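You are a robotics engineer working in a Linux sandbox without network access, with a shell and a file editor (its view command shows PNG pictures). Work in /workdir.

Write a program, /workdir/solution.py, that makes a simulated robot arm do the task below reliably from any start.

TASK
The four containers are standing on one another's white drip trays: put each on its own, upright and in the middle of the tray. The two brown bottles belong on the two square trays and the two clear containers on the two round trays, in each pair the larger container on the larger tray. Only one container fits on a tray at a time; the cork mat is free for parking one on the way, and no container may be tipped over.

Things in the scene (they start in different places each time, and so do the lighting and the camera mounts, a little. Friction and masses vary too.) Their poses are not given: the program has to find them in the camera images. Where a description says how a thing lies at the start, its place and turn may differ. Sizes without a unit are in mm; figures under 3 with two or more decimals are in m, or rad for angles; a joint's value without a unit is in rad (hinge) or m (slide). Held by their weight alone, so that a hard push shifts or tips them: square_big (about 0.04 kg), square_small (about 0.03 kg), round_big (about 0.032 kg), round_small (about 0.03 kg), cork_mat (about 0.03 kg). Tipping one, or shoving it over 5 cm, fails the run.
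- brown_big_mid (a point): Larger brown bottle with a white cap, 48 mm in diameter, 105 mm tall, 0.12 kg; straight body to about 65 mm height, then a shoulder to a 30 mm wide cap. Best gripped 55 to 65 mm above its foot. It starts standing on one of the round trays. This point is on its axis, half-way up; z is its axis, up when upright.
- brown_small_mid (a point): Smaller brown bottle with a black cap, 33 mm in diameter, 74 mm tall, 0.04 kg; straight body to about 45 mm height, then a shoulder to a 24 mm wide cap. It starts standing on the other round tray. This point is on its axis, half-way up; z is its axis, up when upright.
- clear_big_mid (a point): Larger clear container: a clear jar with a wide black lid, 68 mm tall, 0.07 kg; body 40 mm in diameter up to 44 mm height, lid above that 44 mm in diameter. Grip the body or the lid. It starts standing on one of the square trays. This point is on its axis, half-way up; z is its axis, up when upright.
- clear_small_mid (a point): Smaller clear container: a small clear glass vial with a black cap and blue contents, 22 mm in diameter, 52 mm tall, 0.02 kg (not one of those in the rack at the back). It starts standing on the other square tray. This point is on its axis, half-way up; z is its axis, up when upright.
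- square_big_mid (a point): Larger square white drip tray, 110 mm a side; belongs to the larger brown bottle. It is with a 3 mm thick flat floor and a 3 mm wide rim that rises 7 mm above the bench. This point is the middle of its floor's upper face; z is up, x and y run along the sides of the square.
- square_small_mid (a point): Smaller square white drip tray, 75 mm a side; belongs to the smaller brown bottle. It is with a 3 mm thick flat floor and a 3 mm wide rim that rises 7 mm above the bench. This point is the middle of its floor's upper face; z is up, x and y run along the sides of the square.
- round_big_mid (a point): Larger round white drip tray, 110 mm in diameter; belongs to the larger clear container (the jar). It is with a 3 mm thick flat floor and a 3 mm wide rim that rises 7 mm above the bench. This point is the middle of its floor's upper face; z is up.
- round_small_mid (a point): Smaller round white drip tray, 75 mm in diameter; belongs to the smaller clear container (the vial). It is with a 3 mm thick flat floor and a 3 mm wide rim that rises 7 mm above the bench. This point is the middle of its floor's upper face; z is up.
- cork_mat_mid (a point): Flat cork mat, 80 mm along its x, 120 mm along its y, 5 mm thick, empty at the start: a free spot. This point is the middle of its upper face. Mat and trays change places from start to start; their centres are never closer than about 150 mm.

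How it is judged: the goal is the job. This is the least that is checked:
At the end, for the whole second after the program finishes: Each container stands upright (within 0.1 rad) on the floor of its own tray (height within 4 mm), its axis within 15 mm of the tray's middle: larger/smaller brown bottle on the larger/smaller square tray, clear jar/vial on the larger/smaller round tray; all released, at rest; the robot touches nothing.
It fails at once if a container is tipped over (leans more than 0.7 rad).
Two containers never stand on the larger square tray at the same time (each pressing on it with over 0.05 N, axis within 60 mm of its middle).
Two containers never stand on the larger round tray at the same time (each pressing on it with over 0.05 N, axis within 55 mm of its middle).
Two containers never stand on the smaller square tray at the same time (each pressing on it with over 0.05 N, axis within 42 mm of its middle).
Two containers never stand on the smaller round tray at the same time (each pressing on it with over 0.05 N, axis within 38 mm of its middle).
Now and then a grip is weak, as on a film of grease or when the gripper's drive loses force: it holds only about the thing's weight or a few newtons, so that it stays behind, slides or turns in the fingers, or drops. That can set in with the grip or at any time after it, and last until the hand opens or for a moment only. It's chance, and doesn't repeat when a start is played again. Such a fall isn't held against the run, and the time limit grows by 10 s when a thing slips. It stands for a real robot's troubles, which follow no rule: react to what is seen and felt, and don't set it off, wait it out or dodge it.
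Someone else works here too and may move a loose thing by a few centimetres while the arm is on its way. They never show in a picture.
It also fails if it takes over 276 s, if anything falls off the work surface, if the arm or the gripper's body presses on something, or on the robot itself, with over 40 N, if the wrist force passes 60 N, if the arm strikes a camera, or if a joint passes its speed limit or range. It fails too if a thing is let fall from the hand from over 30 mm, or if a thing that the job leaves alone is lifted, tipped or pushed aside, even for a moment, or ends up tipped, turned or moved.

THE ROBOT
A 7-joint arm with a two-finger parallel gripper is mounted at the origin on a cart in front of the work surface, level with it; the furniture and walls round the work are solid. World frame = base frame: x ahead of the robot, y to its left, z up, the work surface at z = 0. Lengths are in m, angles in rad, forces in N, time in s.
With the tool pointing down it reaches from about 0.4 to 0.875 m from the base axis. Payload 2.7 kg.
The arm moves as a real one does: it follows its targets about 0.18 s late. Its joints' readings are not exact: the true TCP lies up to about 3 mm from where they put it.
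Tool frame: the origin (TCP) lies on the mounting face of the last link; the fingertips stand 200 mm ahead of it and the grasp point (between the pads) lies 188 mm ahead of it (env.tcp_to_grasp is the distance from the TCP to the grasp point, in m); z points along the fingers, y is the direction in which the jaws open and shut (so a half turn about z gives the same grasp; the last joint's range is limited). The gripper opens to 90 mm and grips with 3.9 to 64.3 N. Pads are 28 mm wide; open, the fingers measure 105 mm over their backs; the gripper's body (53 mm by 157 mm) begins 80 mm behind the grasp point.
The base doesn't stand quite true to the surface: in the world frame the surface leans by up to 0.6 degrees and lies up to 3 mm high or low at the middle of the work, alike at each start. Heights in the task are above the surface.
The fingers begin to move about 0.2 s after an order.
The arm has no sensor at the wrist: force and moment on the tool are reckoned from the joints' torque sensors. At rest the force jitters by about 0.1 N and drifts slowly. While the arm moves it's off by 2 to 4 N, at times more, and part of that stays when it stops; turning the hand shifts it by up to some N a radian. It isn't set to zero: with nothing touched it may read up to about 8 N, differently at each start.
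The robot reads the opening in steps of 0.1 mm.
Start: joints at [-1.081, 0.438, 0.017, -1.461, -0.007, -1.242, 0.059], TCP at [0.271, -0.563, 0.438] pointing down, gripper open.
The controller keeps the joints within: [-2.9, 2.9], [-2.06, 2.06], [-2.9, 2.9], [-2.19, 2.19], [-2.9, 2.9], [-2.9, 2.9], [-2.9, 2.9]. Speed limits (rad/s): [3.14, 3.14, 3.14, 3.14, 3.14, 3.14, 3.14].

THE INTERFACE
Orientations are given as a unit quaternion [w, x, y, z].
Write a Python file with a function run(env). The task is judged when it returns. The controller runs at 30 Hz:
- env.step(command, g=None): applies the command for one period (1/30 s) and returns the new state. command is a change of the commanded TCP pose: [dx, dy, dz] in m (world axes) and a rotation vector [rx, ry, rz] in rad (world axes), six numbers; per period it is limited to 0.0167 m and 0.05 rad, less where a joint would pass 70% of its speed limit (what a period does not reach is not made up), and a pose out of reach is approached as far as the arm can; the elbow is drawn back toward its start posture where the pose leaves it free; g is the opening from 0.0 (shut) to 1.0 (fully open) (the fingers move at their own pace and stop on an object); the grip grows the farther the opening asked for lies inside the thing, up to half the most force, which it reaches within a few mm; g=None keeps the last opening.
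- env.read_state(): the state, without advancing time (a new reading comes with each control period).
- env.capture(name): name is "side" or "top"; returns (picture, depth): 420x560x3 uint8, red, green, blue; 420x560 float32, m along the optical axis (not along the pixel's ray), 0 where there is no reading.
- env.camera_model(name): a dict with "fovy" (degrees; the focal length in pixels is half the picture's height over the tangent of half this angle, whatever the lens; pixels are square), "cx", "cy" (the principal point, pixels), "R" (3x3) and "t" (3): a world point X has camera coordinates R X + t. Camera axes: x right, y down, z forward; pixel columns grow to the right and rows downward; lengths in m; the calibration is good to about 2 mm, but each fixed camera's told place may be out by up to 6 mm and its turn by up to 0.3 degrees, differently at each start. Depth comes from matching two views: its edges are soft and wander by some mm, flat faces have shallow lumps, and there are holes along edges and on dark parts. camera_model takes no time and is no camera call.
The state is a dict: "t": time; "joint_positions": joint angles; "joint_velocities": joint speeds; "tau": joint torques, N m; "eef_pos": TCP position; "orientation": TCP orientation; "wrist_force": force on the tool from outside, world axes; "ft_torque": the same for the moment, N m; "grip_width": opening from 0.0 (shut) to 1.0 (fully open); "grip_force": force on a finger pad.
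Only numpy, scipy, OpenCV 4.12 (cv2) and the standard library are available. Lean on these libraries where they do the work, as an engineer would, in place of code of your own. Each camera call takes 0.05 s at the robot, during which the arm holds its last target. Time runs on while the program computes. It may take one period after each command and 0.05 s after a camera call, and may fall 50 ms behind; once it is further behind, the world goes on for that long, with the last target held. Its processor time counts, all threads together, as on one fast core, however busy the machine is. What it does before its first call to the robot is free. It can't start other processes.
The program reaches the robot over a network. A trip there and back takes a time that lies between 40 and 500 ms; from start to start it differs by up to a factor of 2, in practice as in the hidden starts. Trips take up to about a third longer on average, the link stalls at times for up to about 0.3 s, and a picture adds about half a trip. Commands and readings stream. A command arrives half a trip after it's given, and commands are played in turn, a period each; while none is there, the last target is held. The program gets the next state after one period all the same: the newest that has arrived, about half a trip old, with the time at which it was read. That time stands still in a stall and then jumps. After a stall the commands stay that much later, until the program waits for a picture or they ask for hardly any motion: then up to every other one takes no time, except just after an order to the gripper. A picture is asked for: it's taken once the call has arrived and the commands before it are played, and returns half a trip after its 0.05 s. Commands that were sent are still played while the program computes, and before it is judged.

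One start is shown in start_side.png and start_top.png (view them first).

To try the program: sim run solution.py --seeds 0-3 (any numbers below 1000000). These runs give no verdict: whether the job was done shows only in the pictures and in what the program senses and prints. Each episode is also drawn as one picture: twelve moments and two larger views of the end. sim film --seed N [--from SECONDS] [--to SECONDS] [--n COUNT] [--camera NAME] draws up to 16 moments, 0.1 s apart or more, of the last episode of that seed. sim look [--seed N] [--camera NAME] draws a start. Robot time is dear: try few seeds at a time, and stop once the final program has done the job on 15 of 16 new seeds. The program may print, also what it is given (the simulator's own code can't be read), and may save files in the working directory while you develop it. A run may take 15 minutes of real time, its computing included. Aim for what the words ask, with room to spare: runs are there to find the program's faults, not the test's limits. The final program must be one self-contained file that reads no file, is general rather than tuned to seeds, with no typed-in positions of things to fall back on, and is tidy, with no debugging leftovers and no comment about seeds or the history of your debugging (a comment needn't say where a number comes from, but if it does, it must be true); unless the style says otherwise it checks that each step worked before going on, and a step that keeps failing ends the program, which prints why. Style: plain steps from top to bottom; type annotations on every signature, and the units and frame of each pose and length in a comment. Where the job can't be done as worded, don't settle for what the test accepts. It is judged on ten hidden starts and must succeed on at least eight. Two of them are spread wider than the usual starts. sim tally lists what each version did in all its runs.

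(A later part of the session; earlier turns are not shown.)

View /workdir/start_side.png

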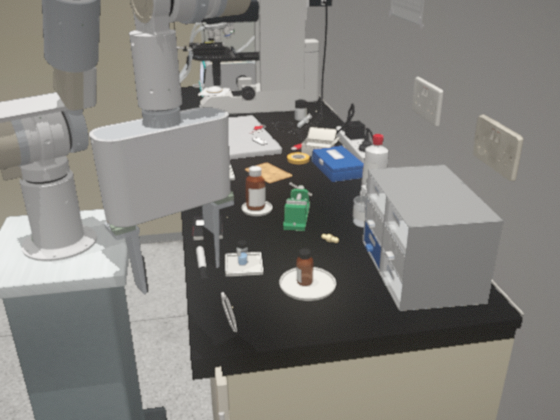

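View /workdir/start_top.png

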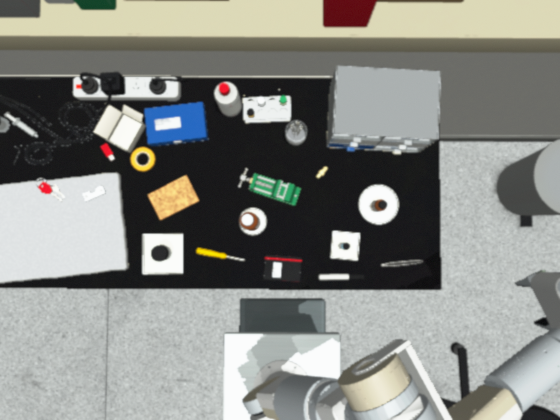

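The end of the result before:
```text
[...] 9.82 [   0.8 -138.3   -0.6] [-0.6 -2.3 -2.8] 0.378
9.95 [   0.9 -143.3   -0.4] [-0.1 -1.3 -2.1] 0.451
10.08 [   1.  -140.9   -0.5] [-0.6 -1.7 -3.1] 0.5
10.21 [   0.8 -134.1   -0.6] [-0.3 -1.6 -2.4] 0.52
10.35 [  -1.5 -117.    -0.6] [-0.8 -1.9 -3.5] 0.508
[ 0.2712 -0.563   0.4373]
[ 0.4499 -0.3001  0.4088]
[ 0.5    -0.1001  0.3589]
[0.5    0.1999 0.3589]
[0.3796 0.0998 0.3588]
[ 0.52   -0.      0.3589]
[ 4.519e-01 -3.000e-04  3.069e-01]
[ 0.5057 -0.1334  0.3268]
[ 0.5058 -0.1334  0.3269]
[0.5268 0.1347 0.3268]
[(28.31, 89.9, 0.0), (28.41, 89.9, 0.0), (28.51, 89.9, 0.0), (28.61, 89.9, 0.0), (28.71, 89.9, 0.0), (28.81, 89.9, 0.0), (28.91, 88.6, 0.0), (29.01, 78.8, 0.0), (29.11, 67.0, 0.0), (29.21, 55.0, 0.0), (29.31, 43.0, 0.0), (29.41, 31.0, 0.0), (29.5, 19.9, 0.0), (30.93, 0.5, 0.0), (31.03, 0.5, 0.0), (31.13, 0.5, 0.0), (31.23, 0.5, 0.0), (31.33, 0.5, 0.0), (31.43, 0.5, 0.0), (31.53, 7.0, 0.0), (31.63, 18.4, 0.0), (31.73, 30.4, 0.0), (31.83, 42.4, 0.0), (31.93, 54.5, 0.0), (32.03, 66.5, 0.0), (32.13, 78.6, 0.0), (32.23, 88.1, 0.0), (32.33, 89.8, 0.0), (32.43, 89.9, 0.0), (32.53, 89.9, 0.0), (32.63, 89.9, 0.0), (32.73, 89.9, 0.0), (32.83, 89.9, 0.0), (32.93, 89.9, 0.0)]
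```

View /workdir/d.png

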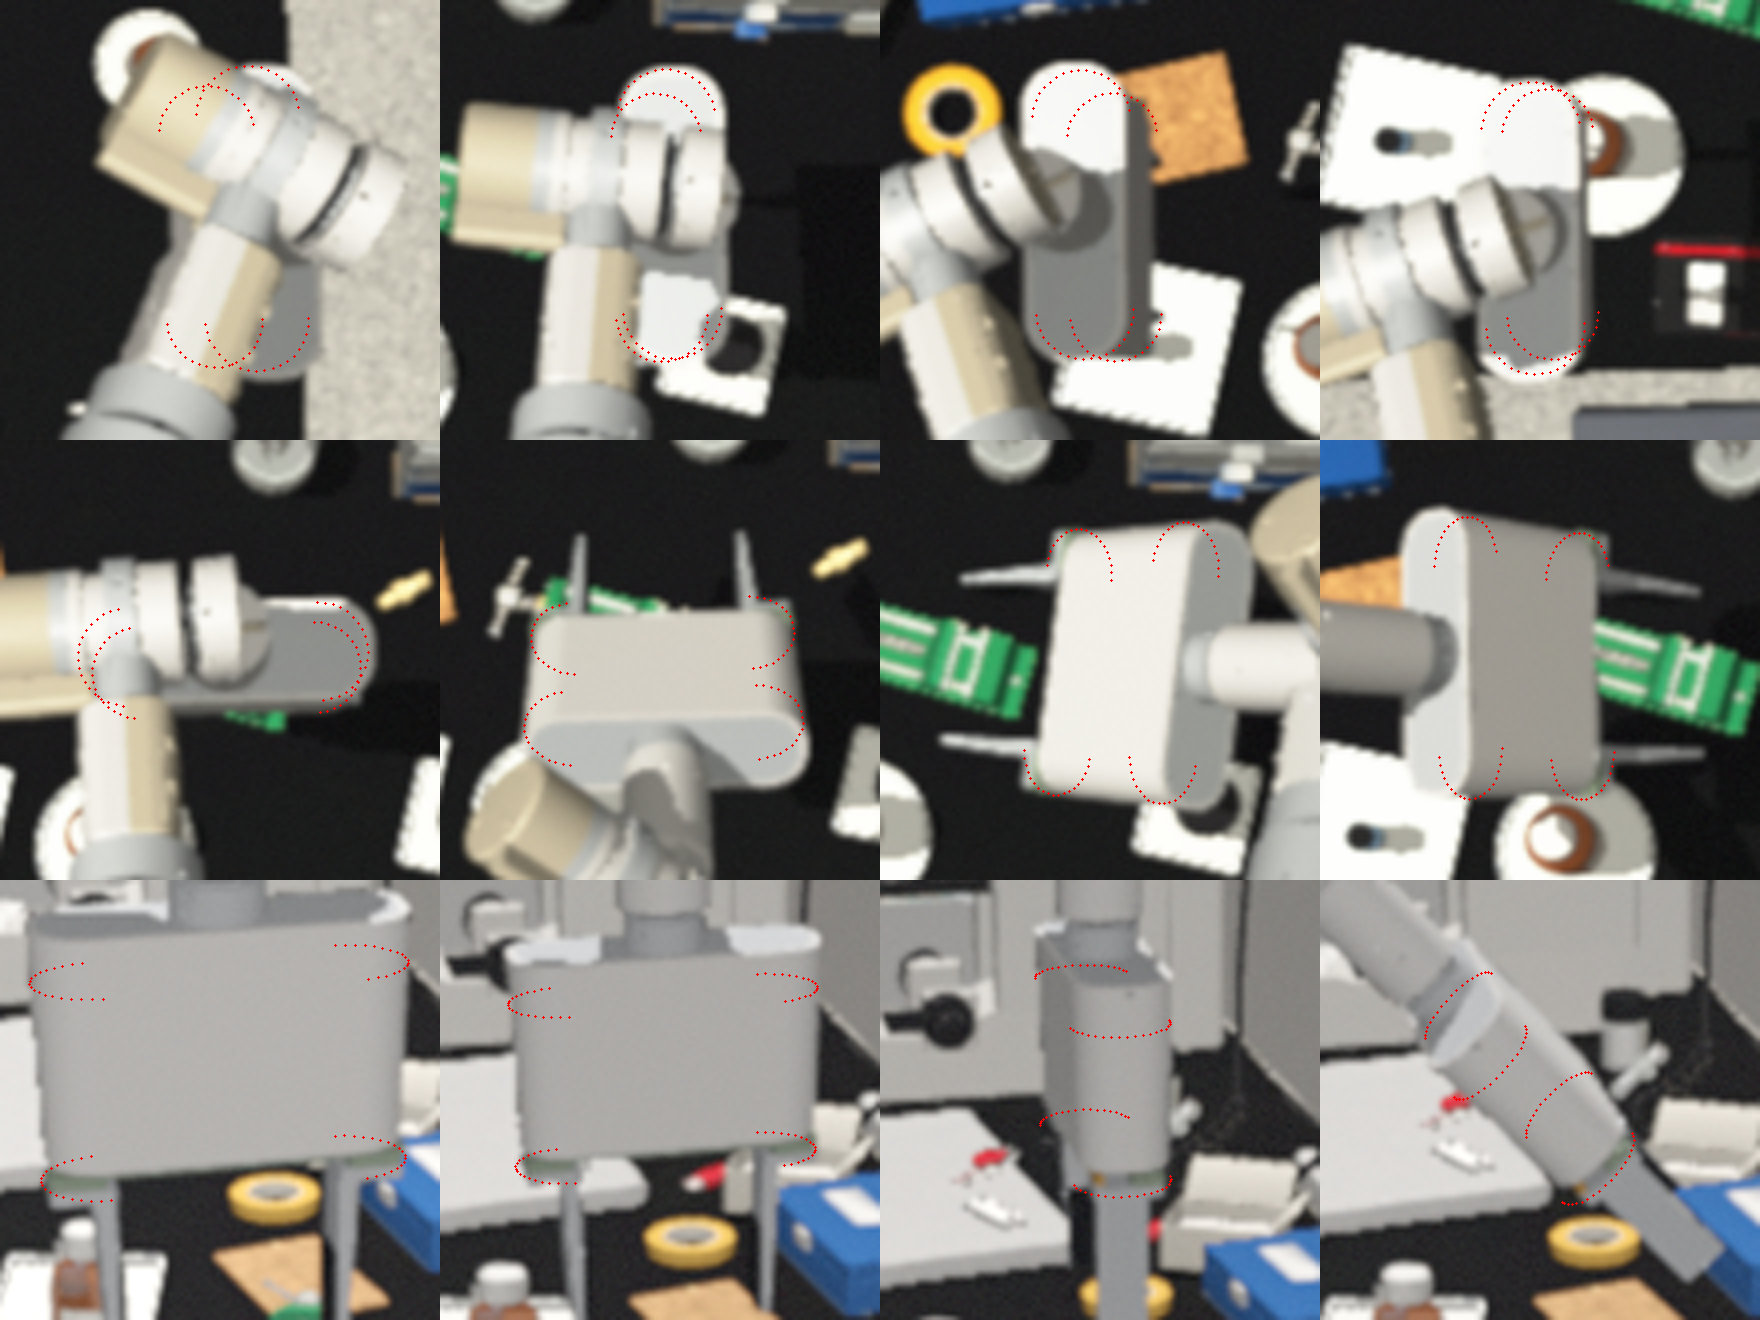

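```bash
cd /workdir; cat > solution.py <<'E'
"""Put each of four containers in the middle of its own drip tray.

Lengths are in m, angles in rad, forces in N, times in s. Positions are in the
world frame (x ahead, y left, z up, bench at z = 0) unless a comment says otherwise.
The hand always points down. Its pose is the grasp point (world, m) and a yaw:
the angle of the jaw axis from world x, about world z (rad).
"""
from dataclasses import dataclass
from typing import Any, Callable, Optional

import cv2
import numpy as np
from scipy import ndimage, optimize
from scipy.spatial.transform import Rotation

Array = np.ndarray


class StepFailed(Exception):
    """A step did not work, and trying again will not help."""


# ---------------------------------------------------------------- the things

@dataclass(frozen=True)
class Spot:
    """A tray or the mat."""
    name: str
    shape: str                 # "square", "round" or "mat"
    half: tuple[float, float]  # half sizes along its own x and y, m
    floor: float               # height of its floor above the bench, m


@dataclass(frozen=True)
class Container:
    name: str
    home: Spot          # the tray it belongs on
    starts_on: str      # shape of the tray it starts on
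    height: float       # m
    width: float        # diameter where it is gripped, m
    cap: float          # diameter of its cap, m
    white_cap: bool
    grip: float         # height of the grasp point above its foot, m
    straight: float     # height above its foot up to which it keeps its width, m


SQUARE_BIG = Spot("larger square tray", "square", (0.055, 0.055), 0.003)
SQUARE_SMALL = Spot("smaller square tray", "square", (0.0375, 0.0375), 0.003)
ROUND_BIG = Spot("larger round tray", "round", (0.055, 0.055), 0.003)
ROUND_SMALL = Spot("smaller round tray", "round", (0.0375, 0.0375), 0.003)
MAT = Spot("cork mat", "mat", (0.040, 0.060), 0.005)
SPOTS = (SQUARE_BIG, SQUARE_SMALL, ROUND_BIG, ROUND_SMALL, MAT)

JAR = Container("jar", ROUND_BIG, "square", 0.068, 0.044, 0.044, False, 0.046, 0.068)
BROWN_BIG = Container("larger bottle", SQUARE_BIG, "round", 0.105, 0.048, 0.030, True, 0.057, 0.070)
BROWN_SMALL = Container("smaller bottle", SQUARE_SMALL, "round", 0.074, 0.033, 0.024, False, 0.039, 0.050)
VIAL = Container("vial", ROUND_SMALL, "square", 0.052, 0.022, 0.020, False, 0.035, 0.052)
CONTAINERS = (JAR, BROWN_BIG, BROWN_SMALL, VIAL)  # steadiest first: the order for parking

# The hand, m.
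OPENING = 0.090
TIP = 0.012                    # fingertips beyond the grasp point
FINGER_HALF = (0.0525, 0.014)  # open fingers: half size along and across the jaw axis
BODY_HALF = (0.0785, 0.0265)   # gripper body: the same
BODY_CORNER = 0.024            # radius of the body's rounded ends
BODY_LOW, BODY_HIGH = 0.080, 0.184  # the body's lower and upper face above the grasp point

RATE = 30.0          # control periods per s
MIN_REACH = 0.42     # nearest the hand comes to the base axis on its way, m
TALL = 0.135         # above every container, m
CENTRED = 0.007      # a container this near the middle of its tray is done, m
MOVED = 0.09         # how far from its last place a thing is looked for, m
TRIES = 4            # tries of one step before giving up


# ---------------------------------------------------------------- the camera

class Camera:
    """Pinhole model: a world point X has the camera coordinates R X + t (m)."""

    def __init__(self, model: dict, rows: int = 420) -> None:
        focal = rows / 2 / np.tan(np.radians(model["fovy"]) / 2)  # pixels
        self.K = np.array([[focal, 0, model["cx"]], [0, focal, model["cy"]], [0, 0, 1]])
        self.R = np.array(model["R"], float)
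        self.t = np.array(model["t"], float)

    def position(self) -> Array:
        """The camera's centre (world, m)."""
        return -self.R.T @ self.t

    def project(self, points: Array) -> Array:
        """World points (..., 3; m) to pixels (..., 2; column, row)."""
        seen = (points @ self.R.T + self.t) @ self.K.T
        return seen[..., :2] / seen[..., 2:]

    def cloud(self, depth: Array) -> Array:
        """The world point (m) of each pixel; holes take the nearest reading."""
        nearest = ndimage.distance_transform_edt(depth <= 0, return_distances=False, return_indices=True)
        depth = cv2.medianBlur(depth[tuple(nearest)], 3)
        row, column = np.indices(depth.shape)
        rays = np.dstack([column, row, np.ones_like(row)]) @ np.linalg.inv(self.K).T
        return (rays * depth[..., None] - self.t) @ self.R

    def plan_view(self, image: Array, middle: Array, half: float, z: float) -> Array:
        """The image drawn on the level plane at height z (world, m), in cells of CELL.

        It reaches `half` (m) from `middle` (world xy, m); rows run along x, columns along y.
        """
        n = round(half / CELL)
        corner = np.r_[middle - n * CELL, z]
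        cell_to_pixel = self.K @ np.c_[self.R[:, 1] * CELL, self.R[:, 0] * CELL, self.R @ corner + self.t]
        return cv2.warpPerspective(image, cell_to_pixel, (2 * n + 1, 2 * n + 1),
                                   flags=cv2.INTER_LINEAR | cv2.WARP_INVERSE_MAP)


def ramp(value: Array, low: float, high: float) -> Array:
    """0 up to `low`, 1 from `high` on."""
    return np.clip((value - low) / (high - low), 0, 1).astype(np.float32)


class View:
    """One picture from the top camera, with maps (0 to 1) of the colours that matter."""

    def __init__(self, camera: Camera, picture: Array, depth: Array) -> None:
        self.camera = camera
        self.points = camera.cloud(depth)                     # world, m
        self.height = self.points[..., 2].astype(np.float32)  # world z, m
        red, green, blue = cv2.split(picture.astype(np.float32))
        most, least = cv2.max(red, cv2.max(green, blue)), cv2.min(red, cv2.min(green, blue))
        self.white = ramp(least - (most - least), 50, 110)
        self.bright = ramp(least, 90, 190)
        self.black = 1 - ramp(most, 55, 115)
        self.brown = ramp((red - blue) / (red + 20), 0.12, 0.30)

    def hidden(self, xy: Array, radius: float) -> bool:
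        """Whether the arm covers some of the disc of `radius` (m) at `xy` (world, m)."""
        height = self.camera.plan_view(self.height, xy, radius, 0.02)
        return bool(np.mean(height[disc(radius, radius) > 0] > 0.21) > 0.02)


# ---------------------------------------------------------------- finding things

CELL = 0.0015  # cell of a plan view, m
BAND = 0.006   # width of the bands compared on either side of an outline, m
SPOT_SEEN, CONTAINER_SEEN = 0.68, 0.55  # least scores (of 1) that count as found


def cells(half: float) -> Array:
    """The xy offsets (n, n, 2; m) of the cells of a plan view reaching `half` (m)."""
    n = round(half / CELL)
    return np.moveaxis(np.mgrid[-n:n + 1, -n:n + 1], 0, -1) * CELL


def disc(radius: float, half: float) -> Array:
    """A disc of `radius` (m) in a plan view reaching `half` (m)."""
    return (np.linalg.norm(cells(half), axis=-1) <= radius).astype(np.float32)


def turned(xy: Array, angle: float) -> Array:
    """Plane vectors (..., 2) turned about z by `angle` (rad)."""
    return xy @ np.array([[np.cos(angle), np.sin(angle)], [-np.sin(angle), np.cos(angle)]])


def mean_over(plan: Array, mask: Array) -> Array:
    """The mean of a plan view under the mask, for each place of the mask's middle."""
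    return cv2.matchTemplate(plan, (mask / mask.sum()).astype(np.float32), cv2.TM_CCORR)


def peak(score: Array, middle: Array) -> tuple[Array, float]:
    """Place (world xy, m) and value of the best score in a plan view round `middle`."""
    best = np.unravel_index(np.argmax(cv2.GaussianBlur(score, (0, 0), 1.2)), score.shape)
    return middle + (np.array(best) - score.shape[0] // 2) * CELL, float(score[best])


def find_spot(view: View, spot: Spot, near: Array, within: float) -> tuple[Array, float]:
    """Middle (world xy, m) and score of the spot's outline, `within` (m) of `near`."""
    half = float(np.hypot(*spot.half)) + BAND
    plan = view.camera.plan_view(view.brown if spot is MAT else view.white, near, within + half, 0.005)
    offsets = cells(half)
    scores = []
    for degrees in range(0, {"round": 1, "square": 90, "mat": 180}[spot.shape], 4):
        if spot.shape == "round":
            outside = np.linalg.norm(offsets, axis=-1) - spot.half[0]
        else:
            outside = np.max(np.abs(turned(offsets, np.radians(degrees))) - spot.half, axis=-1)
        inner, outer = (outside <= 0) & (outside > -BAND), (outside > 0) & (outside < BAND)
        kernel = (inner / inner.sum() - outer / outer.sum()).astype(np.float32)
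        scores.append(cv2.matchTemplate(plan, kernel, cv2.TM_CCORR))
    return peak(np.max(scores, axis=0), near)


def find_container(view: View, item: Container, near: Array, within: float) -> tuple[Array, float]:
    """Axis (world xy, m) and score of the upright container, `within` (m) of `near`.

    Depth tells that something of its height and size stands there; the cap's colour
    tells exactly where.
    """
    radius, half = item.cap / 2, item.width / 2 + 0.022

    def plan(image: Array) -> Array:
        return view.camera.plan_view(image, near, within + half, item.height - 0.002)

    cap = disc(radius, half)
    round_cap = disc(radius + 0.004, half) - cap
    surroundings = disc(half, half) - disc(half - 0.008, half)
    if item.white_cap:
        colour = mean_over(plan(view.bright), cap) - mean_over(plan(view.bright), round_cap)
    else:
        colour = mean_over(plan(view.black), cap) - mean_over(plan(view.black), round_cap)
    height = plan(view.height)
    at_top = 1 - ramp(np.abs(height - item.height), 0.012, 0.030)
    raised = ramp(height, 0.4 * item.height, 0.7 * item.height)
    shape = mean_over(at_top, cap) - mean_over(raised, surroundings)
    return peak((colour + shape) / 2, near)


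# ---------------------------------------------------------------- the arm

class Arm:
    """Moves the downward-pointing hand and keeps track of the pose it was sent to."""

    def __init__(self, env: Any) -> None:
        self.env = env
        self.state = env.read_state()
        self.point, self.yaw = self.measured()  # commanded: world, m; rad

    def measured(self) -> tuple[Array, float]:
        """Grasp point (world, m) and yaw (rad) from the newest state."""
        tool = Rotation.from_quat(self.state["orientation"], scalar_first=True)
        jaw = tool.apply([0, -1, 0])
        return (self.state["eef_pos"] + tool.apply([0, 0, self.env.tcp_to_grasp]),
                float(np.arctan2(jaw[1], jaw[0])))

    def width(self) -> float:
        """Opening of the fingers, m."""
        return self.state["grip_width"] * OPENING

    def step(self, point: Array, yaw: float, g: Optional[float] = None) -> None:
        """Command the pose (world, m; rad) for one period."""
        self.state = self.env.step(np.r_[point - self.point, 0, 0, yaw - self.yaw], g)
        self.point, self.yaw = np.array(point, float), yaw

    def wait_for(self, done: Callable[[], bool], seconds: float) -> bool:
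        """Hold the pose until `done` or for `seconds`; returns whether it came true."""
        for _ in range(round(seconds * RATE)):
            self.step(self.point, self.yaw)
            if done():
                return True
        return False

    def glide(self, path: Array, yaw: float, speed: float) -> None:
        """Follow the path (n, 3; world, m) and turn to `yaw`, easing in and out (m/s at most)."""
        path = np.vstack([self.point, path])
        along = np.r_[0, np.cumsum(np.linalg.norm(np.diff(path, axis=0), axis=1))]
        first_yaw = self.yaw
        seconds = max(np.pi / 2 * along[-1] / speed, 1.4 * abs(yaw - first_yaw), 2.2 * np.sqrt(along[-1]))
        for share in (1 - np.cos(np.linspace(0, np.pi, int(seconds * RATE) + 2)[1:])) / 2:
            point = np.array([np.interp(share * along[-1], along, axis) for axis in path.T])
            self.step(point, first_yaw + share * (yaw - first_yaw))

    def to_height(self, z: float, speed: float = 0.2) -> None:
        """Move the grasp point straight up or down to z (world, m)."""
        self.glide(np.r_[self.point[:2], z], self.yaw, speed)

    def settle(self) -> None:
        """Wait until the hand is where it was sent, and make up what it fell short of."""
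        def arrived() -> bool:
            point, yaw = self.measured()
            return (np.linalg.norm(point - self.point) < 0.002 and abs(yaw - self.yaw) < 0.02
                    and np.abs(self.state["joint_velocities"]).max() < 0.02)

        for _ in range(TRIES):
            if self.wait_for(arrived, 2.0):
                return
            goal, yaw = self.point, self.yaw
            self.point, self.yaw = self.measured()
            self.glide(goal, yaw, 0.03)
        raise StepFailed(f"the hand does not reach {self.point.round(3)}")

    def open_hand(self) -> None:
        self.step(self.point, self.yaw, 1.0)
        if not self.wait_for(lambda: self.width() > OPENING - 0.004, 4.0):
            raise StepFailed("the hand does not open")

    def close_hand(self) -> None:
        self.step(self.point, self.yaw, 0.0)
        self.wait_for(lambda: self.state["grip_force"] > 25 or self.width() < 0.003, 2.5)
        self.wait_for(lambda: False, 0.2)

    def touch_down(self, lowest: float) -> bool:
        """Creep down until the load stands on something, at most to `lowest` (world z, m)."""
        speed, contact = 0.008, 4.0  # m/s; N
        forces = [self.state["wrist_force"][2]]
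        while self.point[2] > lowest:
            self.step(self.point - [0, 0, speed / RATE], self.yaw)
            free = np.median(forces[-30:])
            forces.append(self.state["wrist_force"][2])
            if forces[-1] - free > contact:
                touched = self.measured()[0][2]
                self.to_height(touched)
                self.wait_for(lambda: False, 1.0)
                return True
        return False


# ---------------------------------------------------------------- hand-eye correction

def hand_outline(camera: Camera, point: Array, yaw: float) -> tuple[Array, Array]:
    """Pixels on the outline of the gripper's body for a hand pose, and their outward normals."""
    angles = np.linspace(0, 2 * np.pi, 64, endpoint=False) + 0.01
    outward = np.c_[np.cos(angles), np.sin(angles)]
    rim = turned(BODY_CORNER * outward + np.sign(outward) * (np.array(BODY_HALF) - BODY_CORNER), yaw)
    faces = np.vstack([point + np.c_[rim, np.full(len(rim), z)] for z in (BODY_LOW + 0.004, BODY_HIGH)])
    hull = cv2.convexHull(camera.project(faces).astype(np.float32))[:, 0].astype(float)
    hull = np.vstack([hull, hull[0]])
    along = np.r_[0, np.cumsum(np.linalg.norm(np.diff(hull, axis=0), axis=1))]
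    pixels = np.column_stack([np.interp(np.arange(0, along[-1], 1.0), along, axis) for axis in hull.T])
    tangent = np.roll(pixels, -1, axis=0) - np.roll(pixels, 1, axis=0)
    normals = np.c_[tangent[:, 1], -tangent[:, 0]] / np.linalg.norm(tangent, axis=1)[:, None]
    return pixels, normals


def hand_edges(camera: Camera, empty: Array, picture: Array, point: Array, yaw: float) -> Array:
    """Where the body's edge really shows, wherever the picture without the arm is black.

    One row per edge pixel: pixels it moves outward per m of the hand along world x
    and y, and pixels it lies outside the expected outline.
    """
    pixels, normals = hand_outline(camera, point, yaw)
    steps = np.arange(-9, 9.1, 0.25)  # pixels along the normal
    across = (pixels[:, None] + steps[:, None] * normals[:, None]).astype(np.float32)
    before, after = (cv2.remap(image.max(axis=2).astype(np.float32), across, None, cv2.INTER_LINEAR)
                     for image in (empty, picture))
    top = point + [0, 0, BODY_HIGH]
    per_metre = (camera.project(top + 0.001 * np.eye(3)[:2]) - camera.project(top)) / 0.001
    rows = []
    for normal, background, profile in zip(normals, before, after):
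        lit = np.flatnonzero(profile > 70)
        if len(lit) == 0 or not 10 < lit[-1] < len(steps) - 6 or background[lit[-1] - 8:].max() > 70:
            continue
        edge = slice(lit[-1] - 10, lit[-1] + 6)
        fall = np.clip(-np.gradient(profile[edge]), 0, None) ** 2
        if fall.sum() > 0:
            rows.append([*(per_metre @ normal), np.average(steps[edge], weights=fall)])
    return np.array(rows).reshape(-1, 3)


def camera_error(edges: Array) -> Optional[Array]:
    """How far off (world xy, m) the camera sees the hand; None if the edges do not tell."""
    if len(edges) < 60:
        return None
    model = np.c_[edges[:, :2] / 1000, np.ones(len(edges))]  # x and y in mm, and blur in pixels
    fit = np.zeros(3)
    for loss in ("soft_l1", "cauchy"):
        fit = optimize.least_squares(lambda p: model @ p - edges[:, 2], fit, loss=loss, f_scale=0.4).x
    agree = model[np.abs(model @ fit - edges[:, 2]) < 0.8]
    spread = np.linalg.svd(agree, compute_uv=False)
    if len(agree) < max(60, len(edges) / 2) or spread[-1] < 2.0:
        return None
    return fit[:2] / 1000


# ---------------------------------------------------------------- what is where

class Scene:
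    """The last known places (world xy, m) of the spots and containers, and the clutter."""

    def __init__(self, view: View) -> None:
        self.at: dict[Any, Array] = {}
        middle, reach = np.array([0.55, 0.0]), 0.55  # the bench within the arm's reach, m
        for spot in SPOTS:
            self.at[spot], score = find_spot(view, spot, middle, reach)
            if score < SPOT_SEEN:
                raise StepFailed(f"the {spot.name} is not in sight")
        for shape in ("square", "round"):
            pair = [item for item in CONTAINERS if item.starts_on == shape]
            trays = [spot for spot in SPOTS if spot.shape == shape]
            ways = [[find_container(view, item, self.at[tray], 0.05) for item, tray in zip(pair, order)]
                    for order in (trays, trays[::-1])]
            for item, (xy, score) in zip(pair, max(ways, key=lambda way: way[0][1] + way[1][1])):
                if score < CONTAINER_SEEN:
                    raise StepFailed(f"the {item.name} is not on a {shape} tray")
                self.at[item] = xy
        points = view.points.reshape(-1, 3)
        keep = (points[:, 2] > 0.015) & (points[:, 2] < 0.22) & (np.abs(points[:, :2] - middle).max(axis=1) < reach)
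        keep &= points[:, 0] > 0.3
        for item in CONTAINERS:
            keep &= np.linalg.norm(points[:, :2] - self.at[item], axis=1) > item.width / 2 + 0.018
        self.clutter = points[keep]  # world, m

    def update(self, view: View, held: Optional[Container]) -> set:
        """Find again whatever the arm does not hide; returns the things that were found."""
        found = set()
        for thing in SPOTS + CONTAINERS:
            if thing is held:
                continue
            if isinstance(thing, Spot):
                xy, score = find_spot(view, thing, self.at[thing], MOVED)
                seen = score > SPOT_SEEN and not view.hidden(xy, min(thing.half))
            else:
                xy, score = find_container(view, thing, self.at[thing], MOVED)
                seen = score > CONTAINER_SEEN and not view.hidden(xy, thing.width / 2 + 0.01)
            if seen:
                self.at[thing] = xy
                found.add(thing)
        return found

    def off_centre(self, item: Container) -> float:
        """Distance of the container's axis from the middle of its own tray, m."""
        return float(np.linalg.norm(self.at[item] - self.at[item.home]))

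    def free_for(self, spot: Spot, item: Container) -> bool:
        """Whether no other container stands on the spot."""
        return all(np.linalg.norm(self.at[other] - self.at[spot]) > max(spot.half) + 0.03
                   for other in CONTAINERS if other is not item)

    def obstacles(self, but: Optional[Container]) -> Array:
        """Points (n, 3; world, m) on top of the clutter and of all containers but one."""
        ring = turned(np.array([1.0, 0.0]), 0.0) * 0 + np.array([[np.cos(a), np.sin(a)] for a in np.arange(12) * np.pi / 6])
        tops = [np.c_[self.at[item] + ring * item.width / 2, np.full(len(ring), item.height + 0.005)]
                for item in CONTAINERS if item is not but]
        return np.vstack([self.clutter, *tops])

    def best_yaw(self, xy: Array, z: float, item: Container) -> float:
        """The yaw nearest 0 with room for the open hand down to the grasp point (xy, z; world, m)."""
        points = self.obstacles(item)
        points = points[np.linalg.norm(points[:, :2] - xy, axis=1) < 0.13]

        def room(yaw: float) -> float:
            local = np.abs(turned(points[:, :2] - xy, -yaw))
            gaps = [np.linalg.norm(np.clip(local[points[:, 2] > z + low - 0.008] - half, 0, None), axis=1)
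                    for half, low in ((FINGER_HALF, -TIP), (BODY_HALF, BODY_LOW))]
            return float(np.concatenate(gaps).min(initial=0.025))

        yaw = max(np.radians([0, 15, -15, 30, -30, 45, -45, 60, -60, 75, 90]), key=room)
        if room(yaw) < 0.003:
            raise StepFailed(f"no room for the hand at {xy.round(3)}")
        return float(yaw)

    def clear_height(self, path: Array, held: Optional[Container]) -> float:
        """Height (world z, m) of the grasp point at which the path (n, 2; world, m) is free."""
        points = self.obstacles(held)
        away = np.min(np.linalg.norm(points[:, None, :2] - path, axis=2), axis=1)
        z = max(TALL + TIP, points[away < 0.075, 2].max(initial=0) + TIP + 0.02)
        if held:
            z = max(z, points[away < held.width / 2 + 0.05, 2].max(initial=0) + held.height + 0.005)
        return float(z)


# ---------------------------------------------------------------- the steps

def route(start: Array, goal: Array) -> Array:
    """A straight path (n, 2; world, m), bent outward where it would come too near the base."""
    path = np.linspace(start, goal, 25)
    reach = np.linalg.norm(path, axis=1, keepdims=True)
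    return path * np.maximum(1, min(MIN_REACH, reach[0, 0], reach[-1, 0]) / reach)


def travel(arm: Arm, scene: Scene, goal: Array, yaw: float, held: Optional[Container] = None) -> None:
    """Bring the hand over `goal` (world xy, m), above everything on the way."""
    path = route(arm.point[:2], goal)
    z = scene.clear_height(path, held)
    if z > arm.point[2]:
        arm.to_height(z)
    heights = np.linspace(arm.point[2], z, len(path))
    arm.glide(np.c_[path, heights], yaw, 0.3)


def beside(camera: Camera, xy: Array, gap: float) -> Array:
    """Where (world xy, m) the hand is next to `xy` and `gap` (m) out of the top camera's way."""
    aside = xy[1] - camera.position()[1]
    if aside < -0.18:
        place = xy + [0, -gap - 0.01]
    else:
        place = xy + [0, gap + max(-0.15 * aside, -0.45 * aside)]
    return place * max(1, MIN_REACH / np.linalg.norm(place))


def look(arm: Arm, camera: Camera) -> View:
    arm.wait_for(lambda: False, 0.2)
    return View(camera, *arm.env.capture("top"))


def locate(arm: Arm, camera: Camera, scene: Scene, thing: Any, held: Optional[Container] = None) -> Array:
    """Stop beside the thing and return where it is now (world xy, m)."""
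    radius = min(thing.half) if isinstance(thing, Spot) else thing.width / 2 + 0.01
    for attempt in range(TRIES):
        expected = scene.at[thing]
        travel(arm, scene, beside(camera, expected, radius + 0.045 + 0.04 * attempt), 0.0, held)
        if thing in scene.update(look(arm, camera), held):
            return scene.at[thing]
    raise StepFailed(f"the {thing.name} is not to be found")


def correct_camera(arm: Arm, camera: Camera, empty: Array) -> None:
    """Show the hand to the top camera and shift the camera's model until they agree."""
    poses = [(0.50, -0.08, 0.0), (0.48, 0.02, np.pi / 2), (0.47, 0.14, 0.0),  # world x, y (m), yaw
             (0.52, 0.24, np.pi / 2), (0.44, 0.07, 0.0), (0.55, 0.05, np.pi / 4)]
    edges = np.empty((0, 3))
    for count, (x, y, yaw) in enumerate(poses, 1):
        path = route(arm.point[:2], np.array([x, y]))
        arm.glide(np.c_[path, np.linspace(arm.point[2], 0.19, len(path))], yaw, 0.3)
        arm.settle()
        picture, _ = arm.env.capture("top")
        edges = np.vstack([edges, hand_edges(camera, empty, picture, *arm.measured())])
        error = camera_error(edges) if count >= 3 else None
        if error is not None:
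            camera.t = camera.t + camera.R @ np.r_[error, 0]
            print(f"camera corrected by {(1000 * error).round(1)} mm")
            return
    raise StepFailed("the top camera does not see the hand clearly")


def holds(arm: Arm, item: Container) -> bool:
    """Whether the fingers are firmly shut on the container's full width."""
    return abs(arm.width() - item.width) < 0.004 and arm.state["grip_force"] > 15


def pick(arm: Arm, camera: Camera, scene: Scene, item: Container) -> bool:
    """Find the container, grip it and lift it; returns whether it came along."""
    xy = locate(arm, camera, scene, item)
    z = 0.003 + item.grip
    travel(arm, scene, xy, scene.best_yaw(xy, z, item))
    arm.settle()
    arm.to_height(z, 0.1)
    arm.settle()
    arm.close_hand()
    if not holds(arm, item):
        print(f"poor grip on the {item.name}: {arm.width():.4f} m, {arm.state['grip_force']:.1f} N")
        arm.open_hand()
        arm.to_height(TALL + TIP)
        return False
    arm.to_height(TALL + TIP, 0.12)
    arm.settle()
    if arm.width() < item.cap - 0.006:
        print(f"the {item.name} stayed behind")
        arm.open_hand()
        return False
    return True


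def place(arm: Arm, camera: Camera, scene: Scene, item: Container, spot: Spot) -> bool:
    """Find the spot, stand the held container on it and let go."""
    xy = locate(arm, camera, scene, spot, item)
    z = spot.floor + item.grip
    travel(arm, scene, xy, scene.best_yaw(xy, z, item), item)
    arm.settle()
    if arm.width() < item.cap - 0.006:
        raise StepFailed(f"the {item.name} was lost")
    slide = (item.straight if holds(arm, item) else item.height) - item.grip + TIP
    arm.to_height(z + slide, 0.1)
    arm.settle()
    if not arm.touch_down(z - 0.018):
        raise StepFailed(f"the {item.name} finds no floor on the {spot.name}")
    print(f"{item.name} on the {spot.name} at {xy.round(4)}, dz {1000 * (arm.point[2] - z):.1f}")
    arm.open_hand()
    scene.at[item] = xy
    arm.to_height(TALL + TIP, 0.15)
    return True


def next_move(scene: Scene) -> Optional[tuple[Container, Spot]]:
    """The container to move next and where to; None when all are done."""
    waiting = [item for item in CONTAINERS if scene.off_centre(item) > CENTRED]
    for item in waiting:
        if scene.free_for(item.home, item):
            return item, item.home
    for item in waiting:
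        if scene.free_for(MAT, item):
            return item, MAT
    if waiting:
        raise StepFailed("neither a tray nor the mat is free")
    return None


def sort_containers(env: Any) -> None:
    arm = Arm(env)
    rest, rest_yaw = arm.point, arm.yaw
    camera = Camera(env.camera_model("top"))

    # 1. Take a picture while the arm is out of the way, and correct the camera's model.
    picture, depth = env.capture("top")
    correct_camera(arm, camera, picture)

    # 2. Find the trays, the mat and the containers.
    scene = Scene(View(camera, picture, depth))

    # 3. Move the containers one by one.
    for _ in range(14):
        move = next_move(scene)
        if move is None:
            travel(arm, scene, rest[:2], rest_yaw)
            found = scene.update(look(arm, camera), None)
            print("offsets", [(item.name, item in found, round(1000 * scene.off_centre(item), 1)) for item in CONTAINERS])
            if next_move(scene) is None:
                return
            continue
        item, spot = move
        if pick(arm, camera, scene, item):
            place(arm, camera, scene, item, spot)
    raise StepFailed("too many moves")


def run(env: Any) -> None:
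    cv2.setNumThreads(1)
    try:
        sort_containers(env)
    except StepFailed as reason:
        print(f"stopped: {reason}")
E
cat > t.py <<'E'
import pickle,time,numpy as np,solution as S
from scipy.spatial.transform import Rotation as Ro
D=[]
for g in (0,1):
    d=pickle.load(open(f'data/g{g}.pkl','rb')); D.append((d['top'][0],d['top_m']))
d=pickle.load(open('data/ex.pkl','rb')); D.append((d['shots'][0][0],d['top']))
for sh,m in D:
    t=time.time();v=S.View(S.Camera(m),*sh);t1=time.time();sc=S.Scene(v);t2=time.time();sc.update(v,None);print(t1-t,t2-t1,time.time()-t2,len(sc.clutter))
    for sp in S.SPOTS:
        print(sp.name,sc.at[sp].round(4),[round(S.find_spot(v,o,sc.at[sp],.03)[1],2) for o in S.SPOTS],[round(S.find_container(v,c,sc.at[sp],.05)[1],2) for c in S.CONTAINERS])
    print([(c.name,sc.at[c].round(4),sc.best_yaw(sc.at[c],c.grip,c)) for c in S.CONTAINERS])
cam=S.Camera(d['top']);E=[]
for i in range(1,6):
    s=d['shots'][i][2];R=Ro.from_quat(s['orientation'],scalar_first=True);j=R.apply([0,-1,0])
    e=S.hand_edges(cam,d['shots'][0][0][0],d['shots'][i][0][0],s['eef_pos']+R.apply([0,0,.1882]),np.arctan2(j[1],j[0]));E.append(e)
    print(len(e),S.camera_error(e),np.arctan2(j[1],j[0]))
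print(S.camera_error(np.vstack(E[1:])))
s=d['shots'][0][2];print(Ro.from_quat(s['orientation'],scalar_first=True).apply([0,-1,0]))
E
python3 t.py
```

```text
Traceback (most recent call last):
  File "/workdir/t.py", line 8, in <module>
    t=time.time();v=S.View(S.Camera(m),*sh);t1=time.time();sc=S.Scene(v);t2=time.time();sc.update(v,None);print(t1-t,t2-t1,time.time()-t2,len(sc.clutter))
                                                              ~~~~~~~^^^
  File "/workdir/solution.py", line 374, in __init__
    raise StepFailed(f"the {spot.name} is not in sight")
solution.StepFailed: the larger square tray is not in sight
```

```bash
cd /workdir; python3 - <<'E'
s=open('solution.py').read()
s=s.replace("(outside > 0) & (outside < BAND)","(outside > BLUR) & (outside < BLUR + BAND)").replace("half = float(np.hypot(*spot.half)) + BAND","half = float(np.hypot(*spot.half)) + BLUR + BAND")
s=s.replace("SPOT_SEEN, CONT","BLUR = 0.0025  # how far a bright thing spreads over the black bench in a picture, m\nSPOT_SEEN, CONT")
open('solution.py','w').write(s)
E
python3 t.py
```

```text
0.024616241455078125 0.5912771224975586 0.07428526878356934 27173
larger square tray [0.625  0.1875] [0.84, 0.48, 0.37, 0.35, 0.05] [0.09, 0.18, 0.22, 0.65]
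smaller square tray [0.436  0.0405] [0.33, 0.89, 0.29, 0.43, 0.19] [0.75, 0.19, 0.66, 0.45]
larger round tray [ 0.5185 -0.2985] [0.43, 0.31, 0.94, 0.29, 0.17] [0.25, 0.71, 0.3, 0.26]
smaller round tray [0.3835 0.249 ] [0.25, 0.55, 0.22, 0.93, 0.08] [0.37, 0.19, 0.8, 0.61]
cork mat [ 0.4915 -0.1395] [0.0, 0.0, 0.0, 0.0, 0.71] [0.1, 0.05, 0.11, 0.11]
[('jar', array([0.4375, 0.045 ]), 0.0), ('larger bottle', array([ 0.5245, -0.291 ]), 0.0), ('smaller bottle', array([0.3835, 0.2475]), 0.0), ('vial', array([0.6325, 0.195 ]), 0.7853981633974483)]
0.015511751174926758 0.4686439037322998 0.07712888717651367 29209
larger square tray [ 0.4675 -0.141 ] [0.84, 0.5, 0.32, 0.36, 0.0] [0.09, 0.18, 0.25, 0.74]
smaller square tray [0.4405 0.0765] [0.34, 0.85, 0.3, 0.39, 0.1] [0.8, 0.21, 0.66, 0.34]
larger round tray [0.6295 0.1935] [0.47, 0.34, 0.88, 0.28, 0.06] [0.37, 0.17, 0.83, 0.59]
smaller round tray [0.463  0.2835] [0.2, 0.55, 0.22, 0.82, 0.17] [0.24, 0.81, 0.32, 0.21]
cork mat [ 0.58   -0.2685] [0.0, 0.0, 0.0, 0.0, 0.77] [0.07, 0.04, 0.1, 0.1]
[('jar', array([0.442 , 0.0705]), 0.0), ('larger bottle', array([0.469 , 0.2835]), 0.0), ('smaller bottle', array([0.6325, 0.1905]), -1.0471975511965976), ('vial', array([ 0.472 , -0.1455]), 0.0)]
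0.015054941177368164 0.5238823890686035 0.07296371459960938 29808
larger square tray [0.445 0.225] [0.82, 0.49, 0.32, 0.33, 0.0] [0.09, 0.19, 0.23, 0.69]
smaller square tray [ 0.4405 -0.1575] [0.34, 0.88, 0.3, 0.41, 0.0] [0.8, 0.22, 0.65, 0.46]
larger round tray [0.4285 0.087 ] [0.48, 0.34, 0.89, 0.29, 0.17] [0.19, 0.74, 0.21, 0.15]
smaller round tray [ 0.586  -0.3345] [0.21, 0.56, 0.22, 0.9, 0.07] [0.36, 0.2, 0.81, 0.69]
cork mat [0.598 0.219] [0.01, 0.0, 0.0, 0.0, 0.69] [0.08, 0.03, 0.11, 0.11]
Traceback (most recent call last):
  File "/workdir/t.py", line 11, in <module>
    print([(c.name,sc.at[c].round(4),sc.best_yaw(sc.at[c],c.grip,c)) for c in S.CONTAINERS])
                                     ~~~~~~~~~~~^^^^^^^^^^^^^^^^^^^
  File "/workdir/solution.py", line 438, in best_yaw
    raise StepFailed(f"no room for the hand at {xy.round(3)}")
solution.StepFailed: no room for the hand at [0.444 0.23 ]
```

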